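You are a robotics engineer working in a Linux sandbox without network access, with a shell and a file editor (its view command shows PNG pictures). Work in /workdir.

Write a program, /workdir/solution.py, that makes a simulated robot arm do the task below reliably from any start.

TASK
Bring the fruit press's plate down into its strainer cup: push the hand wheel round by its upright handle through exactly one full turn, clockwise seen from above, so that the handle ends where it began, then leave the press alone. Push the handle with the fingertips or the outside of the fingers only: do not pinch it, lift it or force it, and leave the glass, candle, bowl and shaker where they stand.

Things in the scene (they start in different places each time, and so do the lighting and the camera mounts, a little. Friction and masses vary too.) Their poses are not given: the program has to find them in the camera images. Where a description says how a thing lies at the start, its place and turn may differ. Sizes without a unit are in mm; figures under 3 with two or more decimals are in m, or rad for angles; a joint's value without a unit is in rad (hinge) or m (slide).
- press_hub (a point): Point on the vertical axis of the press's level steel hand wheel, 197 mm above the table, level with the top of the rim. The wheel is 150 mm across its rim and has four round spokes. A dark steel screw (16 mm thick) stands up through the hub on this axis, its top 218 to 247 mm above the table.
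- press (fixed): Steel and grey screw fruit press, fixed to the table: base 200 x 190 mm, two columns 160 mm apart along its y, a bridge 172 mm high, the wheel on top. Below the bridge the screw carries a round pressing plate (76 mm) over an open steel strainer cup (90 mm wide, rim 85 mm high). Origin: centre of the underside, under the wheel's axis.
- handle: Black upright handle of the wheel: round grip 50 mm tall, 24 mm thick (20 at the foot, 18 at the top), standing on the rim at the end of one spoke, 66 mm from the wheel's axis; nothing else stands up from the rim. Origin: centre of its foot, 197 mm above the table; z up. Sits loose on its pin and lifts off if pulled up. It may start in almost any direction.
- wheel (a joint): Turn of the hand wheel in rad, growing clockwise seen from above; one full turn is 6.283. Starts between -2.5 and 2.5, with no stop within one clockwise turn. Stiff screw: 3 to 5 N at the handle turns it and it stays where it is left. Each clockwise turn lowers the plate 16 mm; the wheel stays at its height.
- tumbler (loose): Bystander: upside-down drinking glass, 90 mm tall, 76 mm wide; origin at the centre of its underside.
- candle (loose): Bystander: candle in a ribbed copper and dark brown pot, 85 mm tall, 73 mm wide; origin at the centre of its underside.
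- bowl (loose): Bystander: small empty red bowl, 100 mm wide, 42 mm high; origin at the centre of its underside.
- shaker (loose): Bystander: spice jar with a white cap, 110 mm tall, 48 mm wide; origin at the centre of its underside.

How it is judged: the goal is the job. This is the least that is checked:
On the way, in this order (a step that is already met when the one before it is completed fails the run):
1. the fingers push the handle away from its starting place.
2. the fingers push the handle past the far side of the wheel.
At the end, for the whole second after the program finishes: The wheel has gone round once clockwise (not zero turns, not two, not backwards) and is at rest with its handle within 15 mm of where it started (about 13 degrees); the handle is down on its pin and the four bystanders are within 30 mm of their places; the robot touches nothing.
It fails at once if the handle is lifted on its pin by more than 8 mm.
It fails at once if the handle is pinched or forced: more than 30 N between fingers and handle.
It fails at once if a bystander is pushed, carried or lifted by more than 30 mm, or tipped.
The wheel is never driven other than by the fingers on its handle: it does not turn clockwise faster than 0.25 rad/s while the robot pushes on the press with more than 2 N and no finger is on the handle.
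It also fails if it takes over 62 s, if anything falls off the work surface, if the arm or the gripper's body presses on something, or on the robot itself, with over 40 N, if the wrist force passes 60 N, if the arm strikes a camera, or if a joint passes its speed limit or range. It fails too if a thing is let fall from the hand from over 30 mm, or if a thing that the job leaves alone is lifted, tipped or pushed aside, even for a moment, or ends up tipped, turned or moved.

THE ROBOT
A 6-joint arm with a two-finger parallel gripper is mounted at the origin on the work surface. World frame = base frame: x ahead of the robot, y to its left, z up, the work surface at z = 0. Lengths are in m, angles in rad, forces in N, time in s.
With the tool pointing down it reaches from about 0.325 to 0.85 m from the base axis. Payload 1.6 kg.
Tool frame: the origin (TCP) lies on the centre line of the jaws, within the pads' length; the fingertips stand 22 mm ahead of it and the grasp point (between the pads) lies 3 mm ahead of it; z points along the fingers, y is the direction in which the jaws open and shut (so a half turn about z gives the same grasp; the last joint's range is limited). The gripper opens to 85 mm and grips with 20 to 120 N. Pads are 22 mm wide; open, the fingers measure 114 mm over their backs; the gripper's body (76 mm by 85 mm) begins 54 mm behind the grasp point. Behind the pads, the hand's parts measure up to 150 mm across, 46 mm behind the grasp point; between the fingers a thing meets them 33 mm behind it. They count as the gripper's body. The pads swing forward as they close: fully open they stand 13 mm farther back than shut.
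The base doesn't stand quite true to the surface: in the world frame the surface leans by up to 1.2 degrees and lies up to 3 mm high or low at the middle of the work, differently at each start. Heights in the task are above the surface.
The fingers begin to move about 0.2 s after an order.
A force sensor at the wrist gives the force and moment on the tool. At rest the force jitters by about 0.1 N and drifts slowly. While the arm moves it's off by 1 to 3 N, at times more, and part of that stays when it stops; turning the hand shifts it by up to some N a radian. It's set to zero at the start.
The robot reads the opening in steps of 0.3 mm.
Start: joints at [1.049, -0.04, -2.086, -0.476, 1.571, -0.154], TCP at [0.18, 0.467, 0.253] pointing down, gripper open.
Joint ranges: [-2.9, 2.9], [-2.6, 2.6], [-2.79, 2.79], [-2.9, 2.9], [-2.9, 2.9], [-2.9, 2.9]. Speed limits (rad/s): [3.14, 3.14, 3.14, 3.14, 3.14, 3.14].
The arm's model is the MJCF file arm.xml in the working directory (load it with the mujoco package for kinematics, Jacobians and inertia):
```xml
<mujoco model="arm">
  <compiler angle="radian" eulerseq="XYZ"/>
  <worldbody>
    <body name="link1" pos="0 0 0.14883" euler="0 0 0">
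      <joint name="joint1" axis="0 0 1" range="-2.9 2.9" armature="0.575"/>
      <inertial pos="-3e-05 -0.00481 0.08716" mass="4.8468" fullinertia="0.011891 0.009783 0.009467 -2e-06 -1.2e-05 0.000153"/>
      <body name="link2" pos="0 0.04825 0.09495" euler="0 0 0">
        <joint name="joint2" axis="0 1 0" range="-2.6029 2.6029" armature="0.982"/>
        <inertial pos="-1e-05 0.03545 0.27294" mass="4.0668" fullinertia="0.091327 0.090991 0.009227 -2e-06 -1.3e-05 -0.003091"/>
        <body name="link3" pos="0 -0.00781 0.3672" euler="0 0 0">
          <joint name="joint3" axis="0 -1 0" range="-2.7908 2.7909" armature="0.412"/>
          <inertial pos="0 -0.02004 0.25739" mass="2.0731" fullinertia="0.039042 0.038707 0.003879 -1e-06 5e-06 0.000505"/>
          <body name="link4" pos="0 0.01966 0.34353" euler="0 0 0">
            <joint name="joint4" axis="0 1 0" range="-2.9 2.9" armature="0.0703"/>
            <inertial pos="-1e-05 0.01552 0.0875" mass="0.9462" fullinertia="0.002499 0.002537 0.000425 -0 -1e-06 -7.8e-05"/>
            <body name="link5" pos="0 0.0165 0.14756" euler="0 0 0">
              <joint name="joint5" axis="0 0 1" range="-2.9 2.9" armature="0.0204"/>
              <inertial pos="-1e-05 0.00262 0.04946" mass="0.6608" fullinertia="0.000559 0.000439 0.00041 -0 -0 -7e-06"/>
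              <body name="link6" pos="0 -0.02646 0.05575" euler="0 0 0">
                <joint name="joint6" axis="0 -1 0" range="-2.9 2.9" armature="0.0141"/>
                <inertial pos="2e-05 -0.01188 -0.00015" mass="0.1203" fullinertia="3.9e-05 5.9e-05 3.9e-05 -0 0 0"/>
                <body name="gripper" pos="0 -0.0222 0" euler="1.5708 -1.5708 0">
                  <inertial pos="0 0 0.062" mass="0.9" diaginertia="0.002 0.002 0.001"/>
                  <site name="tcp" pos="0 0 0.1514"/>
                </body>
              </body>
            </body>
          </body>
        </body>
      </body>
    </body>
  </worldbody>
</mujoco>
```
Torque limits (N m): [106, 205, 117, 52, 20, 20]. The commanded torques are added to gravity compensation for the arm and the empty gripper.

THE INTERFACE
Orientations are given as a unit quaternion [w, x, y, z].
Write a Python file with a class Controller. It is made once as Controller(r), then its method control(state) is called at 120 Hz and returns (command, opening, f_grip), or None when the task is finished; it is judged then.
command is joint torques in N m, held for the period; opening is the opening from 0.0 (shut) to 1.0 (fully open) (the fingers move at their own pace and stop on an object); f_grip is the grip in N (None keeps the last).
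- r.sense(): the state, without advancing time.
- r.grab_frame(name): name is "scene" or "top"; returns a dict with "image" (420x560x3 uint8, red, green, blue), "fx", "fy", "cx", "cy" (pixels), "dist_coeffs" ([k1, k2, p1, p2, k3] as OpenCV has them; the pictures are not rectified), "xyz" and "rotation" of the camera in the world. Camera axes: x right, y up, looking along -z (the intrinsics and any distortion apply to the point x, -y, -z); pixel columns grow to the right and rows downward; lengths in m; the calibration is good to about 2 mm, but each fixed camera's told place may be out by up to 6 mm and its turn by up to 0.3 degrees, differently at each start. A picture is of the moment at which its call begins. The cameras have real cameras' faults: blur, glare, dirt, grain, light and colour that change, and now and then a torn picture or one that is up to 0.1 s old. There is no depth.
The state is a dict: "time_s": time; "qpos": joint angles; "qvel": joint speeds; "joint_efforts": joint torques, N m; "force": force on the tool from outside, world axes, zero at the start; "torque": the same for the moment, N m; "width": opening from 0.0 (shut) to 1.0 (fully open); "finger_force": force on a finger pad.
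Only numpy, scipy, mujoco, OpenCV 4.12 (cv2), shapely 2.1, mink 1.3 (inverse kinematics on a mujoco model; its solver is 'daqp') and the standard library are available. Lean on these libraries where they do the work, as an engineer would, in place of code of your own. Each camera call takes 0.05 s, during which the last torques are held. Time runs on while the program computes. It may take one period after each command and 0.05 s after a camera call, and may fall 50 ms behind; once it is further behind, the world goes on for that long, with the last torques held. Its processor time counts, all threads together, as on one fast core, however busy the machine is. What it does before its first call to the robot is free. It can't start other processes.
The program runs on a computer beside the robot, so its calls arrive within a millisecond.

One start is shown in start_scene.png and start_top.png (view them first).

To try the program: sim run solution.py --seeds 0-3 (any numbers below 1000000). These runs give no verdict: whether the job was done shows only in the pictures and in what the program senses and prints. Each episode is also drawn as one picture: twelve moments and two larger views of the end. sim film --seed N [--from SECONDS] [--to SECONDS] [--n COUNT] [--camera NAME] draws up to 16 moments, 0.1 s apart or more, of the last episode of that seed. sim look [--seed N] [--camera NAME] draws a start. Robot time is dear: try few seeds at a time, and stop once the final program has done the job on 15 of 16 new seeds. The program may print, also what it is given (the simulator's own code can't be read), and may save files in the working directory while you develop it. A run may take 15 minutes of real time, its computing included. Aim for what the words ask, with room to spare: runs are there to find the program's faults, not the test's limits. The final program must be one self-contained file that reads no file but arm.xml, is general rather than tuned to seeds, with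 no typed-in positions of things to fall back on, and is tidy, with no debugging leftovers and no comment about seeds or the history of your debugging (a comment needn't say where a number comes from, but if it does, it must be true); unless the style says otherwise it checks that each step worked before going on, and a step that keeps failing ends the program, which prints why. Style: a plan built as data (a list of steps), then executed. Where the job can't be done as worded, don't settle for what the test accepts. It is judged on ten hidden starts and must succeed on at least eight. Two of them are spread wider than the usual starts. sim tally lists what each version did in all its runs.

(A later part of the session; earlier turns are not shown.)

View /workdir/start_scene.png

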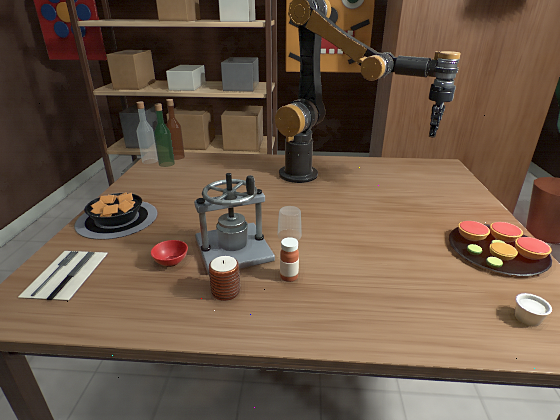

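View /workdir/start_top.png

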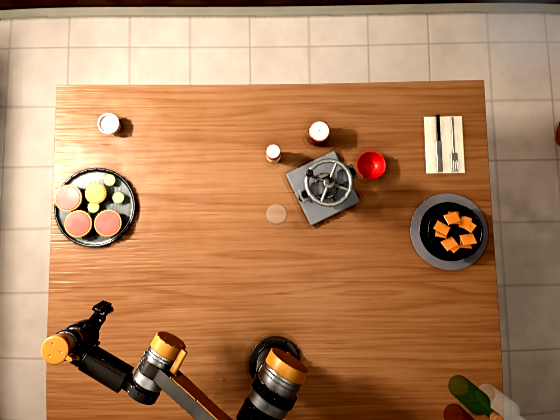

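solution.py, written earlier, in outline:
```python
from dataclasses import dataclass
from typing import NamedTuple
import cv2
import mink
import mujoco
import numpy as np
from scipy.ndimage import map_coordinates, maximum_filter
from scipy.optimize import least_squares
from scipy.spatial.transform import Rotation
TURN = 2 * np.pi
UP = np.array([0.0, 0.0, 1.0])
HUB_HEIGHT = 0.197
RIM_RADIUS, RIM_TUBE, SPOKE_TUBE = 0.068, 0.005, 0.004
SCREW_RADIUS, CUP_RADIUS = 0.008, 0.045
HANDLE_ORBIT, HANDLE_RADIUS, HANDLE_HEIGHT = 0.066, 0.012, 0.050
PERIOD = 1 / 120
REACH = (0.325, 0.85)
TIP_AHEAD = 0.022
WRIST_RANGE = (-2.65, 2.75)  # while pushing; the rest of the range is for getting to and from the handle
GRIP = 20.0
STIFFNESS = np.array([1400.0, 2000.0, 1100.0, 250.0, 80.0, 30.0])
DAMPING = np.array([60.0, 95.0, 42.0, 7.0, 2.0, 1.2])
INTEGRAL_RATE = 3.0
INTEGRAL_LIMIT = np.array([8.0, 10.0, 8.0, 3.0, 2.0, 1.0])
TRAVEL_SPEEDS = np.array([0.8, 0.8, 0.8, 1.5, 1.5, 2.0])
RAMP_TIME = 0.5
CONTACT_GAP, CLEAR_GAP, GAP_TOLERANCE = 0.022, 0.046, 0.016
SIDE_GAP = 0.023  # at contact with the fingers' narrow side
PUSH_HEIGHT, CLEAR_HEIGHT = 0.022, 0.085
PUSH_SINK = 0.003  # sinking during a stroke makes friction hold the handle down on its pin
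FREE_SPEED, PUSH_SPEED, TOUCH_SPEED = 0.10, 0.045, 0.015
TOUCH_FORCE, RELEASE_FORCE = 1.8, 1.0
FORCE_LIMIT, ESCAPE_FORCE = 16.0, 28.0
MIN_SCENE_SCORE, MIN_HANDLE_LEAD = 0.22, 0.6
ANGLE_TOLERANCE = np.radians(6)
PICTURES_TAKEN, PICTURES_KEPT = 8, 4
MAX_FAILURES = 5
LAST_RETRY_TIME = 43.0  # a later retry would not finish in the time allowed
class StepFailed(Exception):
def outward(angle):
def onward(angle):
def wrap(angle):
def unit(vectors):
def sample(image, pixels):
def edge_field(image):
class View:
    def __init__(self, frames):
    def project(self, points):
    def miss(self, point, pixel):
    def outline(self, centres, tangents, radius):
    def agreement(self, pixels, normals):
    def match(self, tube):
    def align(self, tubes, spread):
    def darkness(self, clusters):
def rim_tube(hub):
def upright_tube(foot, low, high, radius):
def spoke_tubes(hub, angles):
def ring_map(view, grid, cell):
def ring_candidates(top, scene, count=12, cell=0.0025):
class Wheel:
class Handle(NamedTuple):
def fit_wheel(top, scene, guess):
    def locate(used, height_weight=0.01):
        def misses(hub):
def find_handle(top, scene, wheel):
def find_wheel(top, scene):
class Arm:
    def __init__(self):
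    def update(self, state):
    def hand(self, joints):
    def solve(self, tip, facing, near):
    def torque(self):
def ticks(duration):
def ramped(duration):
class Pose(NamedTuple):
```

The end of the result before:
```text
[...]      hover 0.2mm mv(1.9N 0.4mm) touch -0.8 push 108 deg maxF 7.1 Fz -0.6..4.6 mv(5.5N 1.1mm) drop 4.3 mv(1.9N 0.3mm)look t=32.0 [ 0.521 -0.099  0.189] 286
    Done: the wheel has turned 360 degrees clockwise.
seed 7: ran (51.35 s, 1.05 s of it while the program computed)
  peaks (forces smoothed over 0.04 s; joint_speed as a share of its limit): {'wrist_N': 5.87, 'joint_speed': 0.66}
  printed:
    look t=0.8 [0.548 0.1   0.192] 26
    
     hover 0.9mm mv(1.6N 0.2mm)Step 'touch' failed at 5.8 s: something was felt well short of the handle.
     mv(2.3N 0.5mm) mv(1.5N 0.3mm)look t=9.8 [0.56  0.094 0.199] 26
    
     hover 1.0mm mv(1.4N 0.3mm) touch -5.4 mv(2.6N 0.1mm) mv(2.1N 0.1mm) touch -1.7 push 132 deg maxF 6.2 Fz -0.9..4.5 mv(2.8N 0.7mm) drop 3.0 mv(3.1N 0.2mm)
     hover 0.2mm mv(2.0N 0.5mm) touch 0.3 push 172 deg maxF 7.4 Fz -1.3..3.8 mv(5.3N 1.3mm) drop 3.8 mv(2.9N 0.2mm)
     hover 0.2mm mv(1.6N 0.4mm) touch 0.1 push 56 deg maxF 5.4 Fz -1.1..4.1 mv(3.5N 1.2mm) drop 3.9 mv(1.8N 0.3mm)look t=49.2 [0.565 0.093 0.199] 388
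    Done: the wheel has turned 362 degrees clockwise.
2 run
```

```bash
cd /workdir; cat > tk.py <<'E'
from solution import *
class R:
    def sense(s): return dict(time_s=0,width=0,qpos=[1.049,-.04,-2.086,-.476,1.571,-.154],qvel=np.zeros(6),force=np.zeros(3))
c=Controller(R())
for x in (.38,.45,.6,.7,.73):
  for y in (-.3,0,.3):
    mq=np.zeros(6);mz=1;bad=0;ns=0
    for a in np.linspace(-3.1,3.1,20):
        c.wheel=Wheel(np.array([x,y,.197]),0,0,0,0);c.goal=a+TURN;q=c.parked;first=True;n=0
        try:
            while a<c.goal:
                e=c.stroke_end(a);n+=1
                for st in stroke(a,e,first):
                    if st.action=='hover':
                        p=st.arguments[0];q1=c.wound_back(p);mz=min(mz,*[c.arm.hand(q+u*(q1-q))[0][2] for u in np.linspace(0,1,9)]);q=q1
                    else:
                        p1=st.arguments[0] if st.arguments else p._replace(behind=CLEAR_GAP) if st.action=='release' else p._replace(height=CLEAR_HEIGHT)
                        for u in np.linspace(0,1,14 if st.action=='push' else 2): q=c.joints_at(p.towards(p1,u),q);mq=np.maximum(mq,abs(q))
                        p=p1
                a=e;first=False
            mz=min(mz,*[c.arm.hand(q+u*(c.parked-q))[0][2] for u in np.linspace(0,1,9)]);ns=max(ns,n)
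        except StepFailed: bad+=1
    print(x,y,mq.round(2),'minz %.3f'%mz,'unreachable',bad,'strokes',ns)
E
python tk.py; sed -n '/- the plan/,$p' solution.py; awk 'length>120' solution.py
```

```text
0.38 -0.3 [1.09 0.5  2.43 0.53 1.57 2.79] minz 0.282 unreachable 0 strokes 3
0.38 0 [0.55 0.95 2.57 0.52 1.57 2.8 ] minz 0.282 unreachable 0 strokes 3
0.38 0.3 [0.76 0.5  2.43 0.53 1.57 2.79] minz 0.282 unreachable 0 strokes 3
0.45 -0.3 [0.96 0.39 2.31 0.53 1.57 2.79] minz 0.282 unreachable 0 strokes 3
0.45 0 [0.45 0.63 2.49 0.53 1.57 2.78] minz 0.282 unreachable 0 strokes 3
0.45 0.3 [0.67 0.39 2.31 0.53 1.57 2.78] minz 0.282 unreachable 0 strokes 3
0.6 -0.3 [0.76 0.75 1.96 0.51 1.57 2.78] minz 0.282 unreachable 0 strokes 3
0.6 0 [0.33 0.54 2.17 0.53 1.57 2.78] minz 0.282 unreachable 0 strokes 3
0.6 0.3 [0.53 0.74 1.97 0.51 1.57 2.78] minz 0.282 unreachable 0 strokes 3
0.7 -0.3 [0.67 1.16 1.67 0.45 1.57 2.78] minz 0.282 unreachable 2 strokes 3
0.7 0 [0.28 0.84 1.88 0.5  1.57 2.77] minz 0.282 unreachable 0 strokes 3
0.7 0.3 [0.46 1.14 1.68 0.45 1.57 2.77] minz 0.282 unreachable 2 strokes 3
0.73 -0.3 [0.64 1.2  1.58 0.42 1.57 2.77] minz 0.282 unreachable 5 strokes 3
0.73 0 [0.27 0.96 1.78 0.48 1.57 2.77] minz 0.282 unreachable 0 strokes 3
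0.73 0.3 [0.44 1.11 1.58 0.42 1.57 2.76] minz 0.282 unreachable 6 strokes 3
# ------------------------------------------------------------------ the plan

class Pose(NamedTuple):
    """Where the fingertips are, relative to the foot of a handle that stands at the angle."""
    angle: float
    behind: float
    height: float
    outside: float = 0.0

    def tip(self, hub):
        return (hub + (HANDLE_ORBIT + self.outside) * outward(self.angle)
                - self.behind * onward(self.angle) + self.height * UP)

    def towards(self, other, share):
        return Pose(*(np.array(self) + share * np.subtract(other, self)))

    def distance(self, other):
        return np.linalg.norm(np.subtract(other, self) * [HANDLE_ORBIT, 1, 1, 1])


class Step(NamedTuple):
    action: str  # names a method of Controller
    arguments: tuple = ()


GET_READY = [Step("park"), Step("check_shut"), Step("survey")]
WITHDRAW = [Step("back_off"), Step("rise")]
FINISH = [Step("park"), Step("inspect")]


def stroke(start, end, calibrate):
    """Steps that push the handle from one angle to another, first feeling for it from two sides if asked."""
    if calibrate:
        approach = [Step("hover", (Pose(start, 0.0, CLEAR_HEIGHT, CLEAR_GAP),)),
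                    Step("move", (Pose(start, 0.0, PUSH_HEIGHT, CLEAR_GAP),)),
                    Step("touch", (Pose(start, 0.0, PUSH_HEIGHT, SIDE_GAP), True)),
                    Step("move", (Pose(start, CLEAR_GAP, PUSH_HEIGHT, CLEAR_GAP),))]
    else:
        approach = [Step("hover", (Pose(start, CLEAR_GAP, CLEAR_HEIGHT),))]
    return approach + [Step("move", (Pose(start, CLEAR_GAP, PUSH_HEIGHT),)),
                       Step("touch", (Pose(start, CONTACT_GAP, PUSH_HEIGHT), calibrate)),
                       Step("push", (Pose(end, CONTACT_GAP, PUSH_HEIGHT - PUSH_SINK),)),
                       Step("release"),
                       Step("rise")]


class Controller:
    """Runs the plan. Each action yields once per control period and may return further steps."""

    def __init__(self, r):
        self.robot = r
        self.arm = Arm()
        self.arm.update(r.sense())
        self.arm.target = self.arm.joints
        tip, jaws = self.arm.hand(self.arm.joints)
        tip[2] = max(tip[2], HUB_HEIGHT + CLEAR_HEIGHT)
        self.parked = self.arm.solve(tip, jaws, self.arm.joints)
        self.wheel = None
        self.goal = None  # the handle's final angle; angles here are not wrapped
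        self.pushed_to = None  # the angle that the handle should have by now
        self.started = False  # whether the wheel has been pushed
        self.pose = None  # set while the hand is at the wheel
        self.free_force = self.push_force = None  # sensor readings without and with the handle's load
        self.run = self.execute(GET_READY)

    def control(self, state):
        self.arm.update(state)
        try:
            next(self.run)
        except StopIteration:
            return None
        return self.arm.torque(), 0.0, GRIP

    def execute(self, plan):
        """After a failed step: withdraw, look again and plan the rest of the turn afresh."""
        failures = 0
        while plan:
            step, *plan = plan
            try:
                further = yield from getattr(self, step.action)(*step.arguments)
                plan = (further or []) + plan
            except StepFailed as failure:
                failures += 1
                print(f"Step '{step.action}' failed at {self.arm.time:.1f} s: {failure}.")
                if step in WITHDRAW:
                    print("Giving up: the hand can't leave the wheel safely.")
                    plan = []
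                elif failures >= MAX_FAILURES:
                    print(f"Giving up after {failures} failed steps.")
                    plan = WITHDRAW
                elif self.arm.time > LAST_RETRY_TIME:
                    print("Giving up: there is no time for another try.")
                    plan = WITHDRAW
                else:
                    plan = WITHDRAW + GET_READY

    # Actions.

    def park(self):
        """Go where the arm hides the press from neither camera."""
        yield from self.travel(self.parked)

    def check_shut(self):
        for _ in ticks(2.0):
            if self.arm.width < 0.03:
                return
            yield
        raise StepFailed("the fingers don't shut")

    def survey(self):
        """Find the wheel and its handle, and plan the strokes that remain."""
        angle = yield from self.look()
        if not self.started:
            self.goal = angle + TURN
        steps = []
        if self.goal - angle > ANGLE_TOLERANCE:
            while angle < self.goal:
                end = self.stroke_end(angle)
                steps += stroke(angle, end, calibrate=not steps)
                angle = end
        return steps + FINISH

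    def hover(self, pose):
        yield from self.travel(self.wound_back(pose))
        self.pose, self.free_force = pose, self.arm.force

    def move(self, pose, force_limit=0.75 * FORCE_LIMIT):
        yield from self.follow(pose, FREE_SPEED, force_limit)
        yield from self.settle()

    def touch(self, contact, calibrate):
        """Creep up to the handle; when calibrating, shift the wheel's place to where it was felt."""
        start, expected = self.pose, contact.tip(self.wheel.hub)
        direction = unit(expected - start.tip(self.wheel.hub))
        farthest = start.towards(contact, 1 + GAP_TOLERANCE / start.distance(contact))
        self.free_force = self.arm.force
        for share in ticks(start.distance(farthest) / TOUCH_SPEED):
            self.aim(start.towards(farthest, share))
            yield
            self.check_force(FORCE_LIMIT / 2)
            if (self.free_force - self.arm.force) @ direction > TOUCH_FORCE:
                break
        else:
            raise StepFailed("the handle was not felt")
        offset = (self.arm.hand(self.arm.joints)[0] - expected) @ direction
        if offset < -GAP_TOLERANCE:
            raise StepFailed("something was felt well short of the handle")
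        if calibrate:
            self.wheel.hub = self.wheel.hub + offset * direction
            self.pose = start.towards(farthest, share - offset / start.distance(farthest))

    def push(self, end):
        """Push along the rim. A blocked push goes back along its own arc, which unloads the handle."""
        start, forces = self.pose, []
        self.started = True
        try:
            for _ in self.follow(end, PUSH_SPEED, FORCE_LIMIT):
                self.pushed_to = self.pose.angle
                forces.append(self.arm.force)
                yield
        except StepFailed:
            yield from self.move(self.pose._replace(angle=max(start.angle, self.pose.angle - 0.4)), ESCAPE_FORCE)
            raise
        self.push_force = np.mean(forces[-len(ticks(RAMP_TIME)):], axis=0)
        yield from self.settle()

    def release(self):
        """The force falls on backing off only if the handle was on the fingers to the stroke's end."""
        yield from self.back_off()
        if (self.arm.force - self.push_force) @ onward(self.pose.angle) < RELEASE_FORCE:
            raise StepFailed("the handle had slipped off the fingers")

    def back_off(self):
        """Get clear of the handle before rising, so that the fingers can't drag it up."""
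        if self.pose is not None:
            side = "outside" if self.pose.outside > self.pose.behind else "behind"
            gap = max(CLEAR_GAP, getattr(self.pose, side) + 0.01)
            yield from self.move(self.pose._replace(**{side: gap}), ESCAPE_FORCE)

    def rise(self):
        if self.pose is not None:
            yield from self.move(self.pose._replace(height=CLEAR_HEIGHT), ESCAPE_FORCE)
            self.pose = None

    def inspect(self):
        error = (yield from self.look()) - self.goal
        result = f"the wheel has turned {np.degrees(TURN + error):.0f} degrees clockwise"
        if abs(error) > ANGLE_TOLERANCE:
            raise StepFailed(result)
        print(f"Done: {result}.")

    # What the actions are made of.

    def look(self):
        """The handle's angle, on the turn nearest to where it was last pushed."""
        self.arm.target = None  # the servo doesn't run while pictures are taken and worked on
        yield
        self.arm.target = self.arm.joints
        top, scene = (View([self.robot.grab_frame(name) for _ in range(PICTURES_TAKEN)])
                      for name in ("top", "scene"))
        wheel = self.wheel if self.started else find_wheel(top, scene)
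        handle = find_handle(top, scene, wheel)
        if handle.lead < MIN_HANDLE_LEAD:
            raise StepFailed("the handle can't be made out in the pictures")
        near = 0.0 if self.pushed_to is None else self.pushed_to
        self.wheel, self.pushed_to = wheel, near + wrap(handle.angle - near)
        return self.pushed_to

    def joints_at(self, pose, near):
        return self.arm.solve(pose.tip(self.wheel.hub), onward(pose.angle), near)

    def wound_back(self, pose):
        """Joints for the pose that leave the wrist the most room to turn clockwise."""
        joints = self.joints_at(Pose(pose.angle, CONTACT_GAP, PUSH_HEIGHT), self.parked)
        joints[5] = (joints[5] - WRIST_RANGE[0]) % np.pi + WRIST_RANGE[0]
        return self.joints_at(pose, joints)

    def stroke_end(self, start):
        """How far towards the goal the wrist can follow the wheel."""
        joints, end = self.wound_back(Pose(start, CLEAR_GAP, CLEAR_HEIGHT)), start
        for angle in np.append(np.arange(start, self.goal, 0.1), self.goal):
            joints = self.joints_at(Pose(angle, CONTACT_GAP, PUSH_HEIGHT), joints)
            if joints[5] > WRIST_RANGE[1]:
                break
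            end = angle
        return end

    def aim(self, pose):
        self.arm.target = self.joints_at(pose, self.arm.target)
        self.pose = pose

    def travel(self, joints):
        """A move in joint space, above the handle's top."""
        start, self.free_force = self.arm.target, self.arm.force
        for share in ramped(np.max(np.abs(joints - start) / TRAVEL_SPEEDS)):
            self.arm.target = start + share * (joints - start)
            yield
            self.check_force(1.5 * FORCE_LIMIT)
        yield from self.settle()

    def follow(self, pose, speed, force_limit):
        """A move in the wheel's coordinates."""
        start = self.pose
        for share in ramped(start.distance(pose) / speed):
            self.aim(start.towards(pose, share))
            yield
            self.check_force(force_limit)

    def settle(self):
        for _ in ticks(0.15):
            yield
        miss = np.linalg.norm(self.arm.hand(self.arm.joints)[0] - self.arm.hand(self.arm.target)[0])
        if miss > 0.008:
            raise StepFailed(f"the fingertips stopped {1e3 * miss:.0f} mm from their target")

    def check_force(self, limit):
        force = np.linalg.norm(self.arm.force - self.free_force)
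        if force > limit:
            raise StepFailed(f"the hand met a force of {force:.0f} N")
```

```bash
cd /workdir; sim run solution.py --seeds 1000-1007
```

```text
seed 1000: ran (35.6 s, 0.51 s of it while the program computed)
  peaks (forces smoothed over 0.04 s; joint_speed as a share of its limit): {'wrist_N': 5.7, 'joint_speed': 0.66}
  printed:
    Done: the wheel has turned 360 degrees clockwise.
seed 1001: ran (36.18 s, 0.62 s of it while the program computed)
  peaks (forces smoothed over 0.04 s; joint_speed as a share of its limit): {'wrist_N': 6.55, 'joint_speed': 0.66}
  printed:
    Done: the wheel has turned 362 degrees clockwise.
seed 1002: ran (35.08 s, 0.54 s of it while the program computed)
  peaks (forces smoothed over 0.04 s; joint_speed as a share of its limit): {'wrist_N': 6.1, 'joint_speed': 0.65}
  printed:
    Done: the wheel has turned 360 degrees clockwise.
seed 1003: ran (34.94 s, 0.53 s of it while the program computed)
  peaks (forces smoothed over 0.04 s; joint_speed as a share of its limit): {'wrist_N': 6.5, 'joint_speed': 0.65}
  printed:
    Done: the wheel has turned 361 degrees clockwise.
seed 1004: ran (34.83 s, 0.61 s of it while the program computed)
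  peaks (forces smoothed over 0.04 s; joint_speed as a share of its limit): {'wrist_N': 5.96, 'joint_speed': 0.65}
  printed:
    Done: the wheel has turned 360 degrees clockwise.
seed 1005: ran (34.78 s, 0.59 s of it while the program computed)
  peaks (forces smoothed over 0.04 s; joint_speed as a share of its limit): {'wrist_N': 6.97, 'joint_speed': 0.66}
  printed:
    Done: the wheel has turned 358 degrees clockwise.
seed 1006: ran (35.83 s, 0.62 s of it while the program computed)
  peaks (forces smoothed over 0.04 s; joint_speed as a share of its limit): {'wrist_N': 6.03, 'joint_speed': 0.66}
  printed:
    Done: the wheel has turned 361 degrees clockwise.
seed 1007: ran (34.65 s, 0.45 s of it while the program computed)
  peaks (forces smoothed over 0.04 s; joint_speed as a share of its limit): {'wrist_N': 9.37, 'joint_speed': 0.66}
  printed:
    Done: the wheel has turned 359 degrees clockwise.
seed 1000 drawn, picture: /workdir/pics/film_74_1000.png
seed 1001 drawn, picture: /workdir/pics/film_74_1001.png
seed 1002 drawn, picture: /workdir/pics/film_74_1002.png
seed 1003 drawn, picture: /workdir/pics/film_74_1003.png
seed 1004 drawn, picture: /workdir/pics/film_74_1004.png
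seed 1005 drawn, picture: /workdir/pics/film_74_1005.png
seed 1006 drawn, picture: /workdir/pics/film_74_1006.png
seed 1007 drawn, picture: /workdir/pics/film_74_1007.png
8 run
```

```bash
cd /workdir; sim run solution.py --seeds 1008-1015 | grep -v drawn; python - <<'E'
import cv2,glob,numpy as np
T=[]
for s in range(1000,1016):
    im=cv2.imread(sorted(glob.glob(f'pics/film_*_{s}.png'))[-1])
    a=cv2.resize(im[65:185,80:220],(245,210),interpolation=cv2.INTER_CUBIC);b=cv2.resize(im[675+130:675+370,760:1040],(245,210),interpolation=cv2.INTER_AREA)
    cv2.putText(a,str(s),(3,14),0,.5,(0,255,255));T.append(np.hstack([a,b]))
cv2.imwrite('pics/ends.png',np.vstack([np.hstack(T[j:j+4]) for j in range(0,16,4)]))
E
sim film --seed 1007 --from 5 --to 30 --n 16 --camera scene
```

View /workdir/pics/ends.png

```text
seed 1008: ran (34.67 s, 0.75 s of it while the program computed)
  peaks (forces smoothed over 0.04 s; joint_speed as a share of its limit): {'wrist_N': 6.27, 'joint_speed': 0.65}
  printed:
    Done: the wheel has turned 360 degrees clockwise.
seed 1009: ran (35.63 s, 0.73 s of it while the program computed)
  peaks (forces smoothed over 0.04 s; joint_speed as a share of its limit): {'wrist_N': 6.02, 'joint_speed': 0.66}
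  printed:
    Done: the wheel has turned 361 degrees clockwise.
seed 1010: ran (35.47 s, 0.74 s of it while the program computed)
  peaks (forces smoothed over 0.04 s; joint_speed as a share of its limit): {'wrist_N': 6.06, 'joint_speed': 0.65}
  printed:
    Done: the wheel has turned 360 degrees clockwise.
seed 1011: ran (34.63 s, 0.58 s of it while the program computed)
  peaks (forces smoothed over 0.04 s; joint_speed as a share of its limit): {'wrist_N': 6.09, 'joint_speed': 0.65}
  printed:
    Done: the wheel has turned 360 degrees clockwise.
seed 1012: ran (34.78 s, 0.56 s of it while the program computed)
  peaks (forces smoothed over 0.04 s; joint_speed as a share of its limit): {'wrist_N': 6.94, 'joint_speed': 0.66}
  printed:
    Done: the wheel has turned 360 degrees clockwise.
seed 1013: ran (35.4 s, 0.62 s of it while the program computed)
  peaks (forces smoothed over 0.04 s; joint_speed as a share of its limit): {'wrist_N': 6.85, 'joint_speed': 0.66}
  printed:
    Done: the wheel has turned 361 degrees clockwise.
seed 1014: ran (35.43 s, 0.61 s of it while the program computed)
  peaks (forces smoothed over 0.04 s; joint_speed as a share of its limit): {'wrist_N': 6.82, 'joint_speed': 0.66}
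  printed:
    Done: the wheel has turned 361 degrees clockwise.
seed 1015: ran (34.27 s, 0.52 s of it while the program computed)
  peaks (forces smoothed over 0.04 s; joint_speed as a share of its limit): {'wrist_N': 7.14, 'joint_speed': 0.66}
  printed:
    Done: the wheel has turned 360 degrees clockwise.
8 run
picture: /workdir/pics/part_0_1007.png
```

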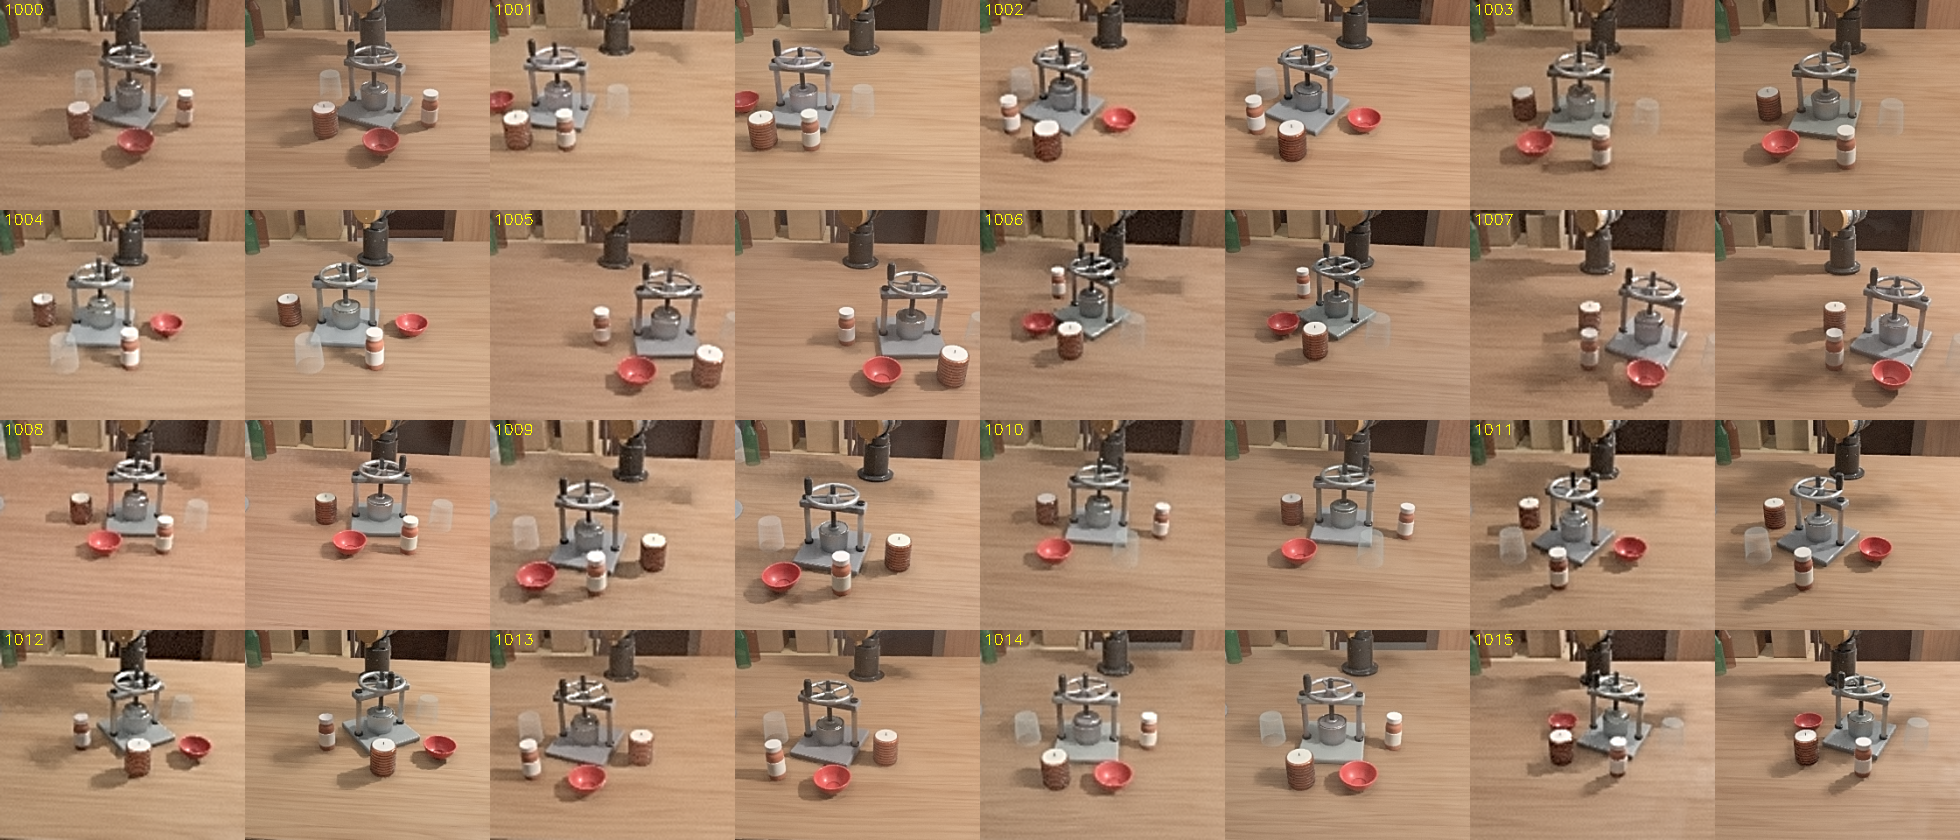

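View /workdir/pics/part_0_1007.png

```bash
cd /workdir; sim tally; mkdir -p dev; mv an.py cap.* dev.py dev_tail.py exp*.py mot.py tg.py tk.py ts.py tv.py v.py vis.py data dev/; rm -rf __pycache__; ls; grep -niE "seed|global|debug|open\(" solution.py
```

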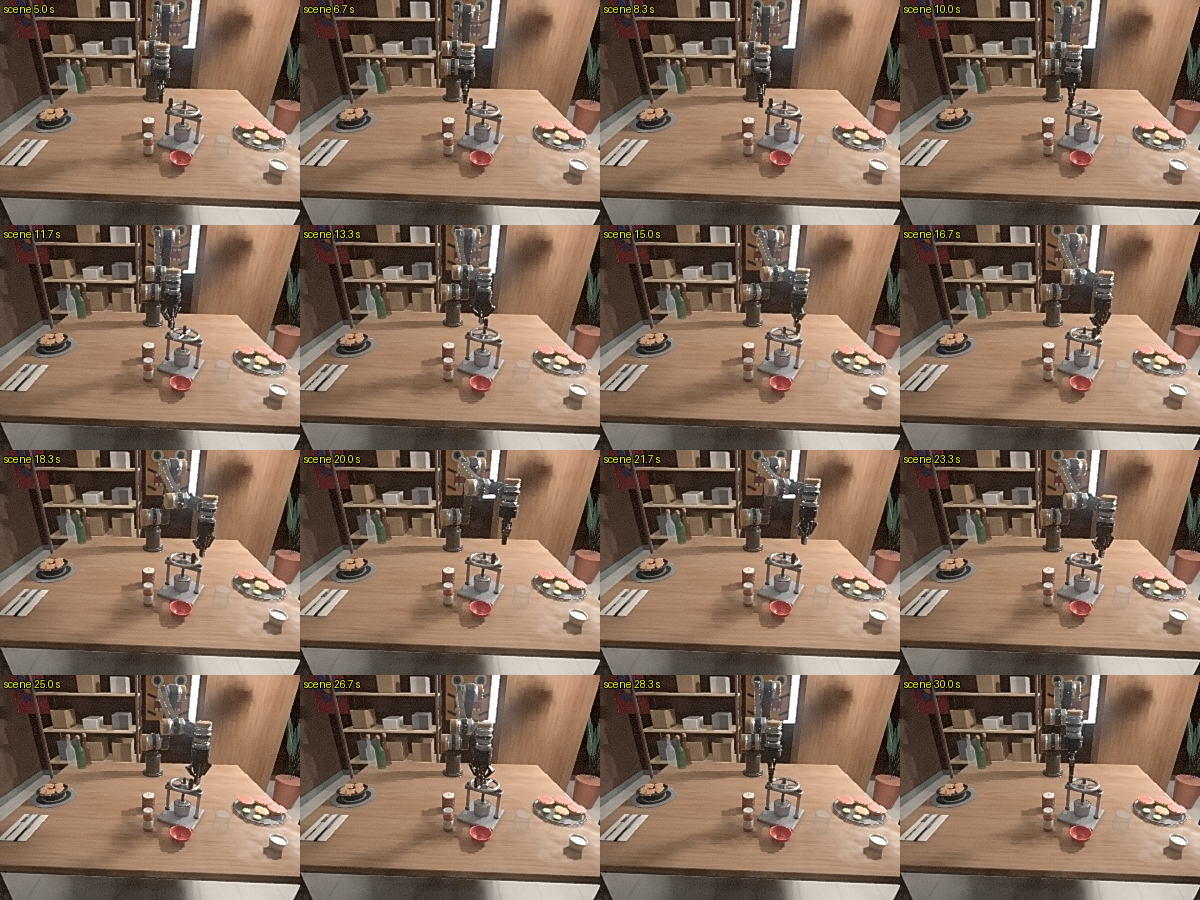

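```text
version 1, cap.py: 12 runs, on seeds 0-11; peak wrist force 0 N, highest fall 0 mm, largest shift of a thing to be left alone 0 mm
version 2, exp.py: 2 runs, on seeds 0-1; peak wrist force 92 N, highest fall 0 mm, largest shift of a thing to be left alone 0 mm
version 3, exp.py: 1 runs, on seeds 0; peak wrist force 19 N, highest fall 0 mm, largest shift of a thing to be left alone 0 mm
version 4, exp.py: 2 runs, on seeds 0-1; peak wrist force 7 N, highest fall 0 mm, largest shift of a thing to be left alone 0 mm
version 5, cap.py: 36 runs, on seeds 12-47; peak wrist force 0 N, highest fall 0 mm, largest shift of a thing to be left alone 0 mm
version 6, dev.py: 4 runs, on seeds 9,11,30,43; peak wrist force 11 N, highest fall 0 mm, largest shift of a thing to be left alone 0 mm
version 7, dev.py: 2 runs, on seeds 2,6; peak wrist force 16 N, highest fall 0 mm, largest shift of a thing to be left alone 0 mm
version 8, dev.py: 2 runs, on seeds 3,7; peak wrist force 36 N, highest fall 0 mm, largest shift of a thing to be left alone 0 mm
version 9, dev.py: 1 runs, on seeds 9; peak wrist force 7 N, highest fall 0 mm, largest shift of a thing to be left alone 0 mm
version 10, dev.py: 2 runs, on seeds 2,6; peak wrist force 7 N, highest fall 0 mm, largest shift of a thing to be left alone 0 mm
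version 11, dev.py: 2 runs, on seeds 3,7; peak wrist force 6 N, highest fall 0 mm, largest shift of a thing to be left alone 0 mm
version 12, solution.py as it stands: 16 runs, on seeds 1000-1015; peak wrist force 9 N, highest fall 0 mm, largest shift of a thing to be left alone 0 mm
arm.xml
dev
pics
solution.py
start_scene.png
start_top.png
```

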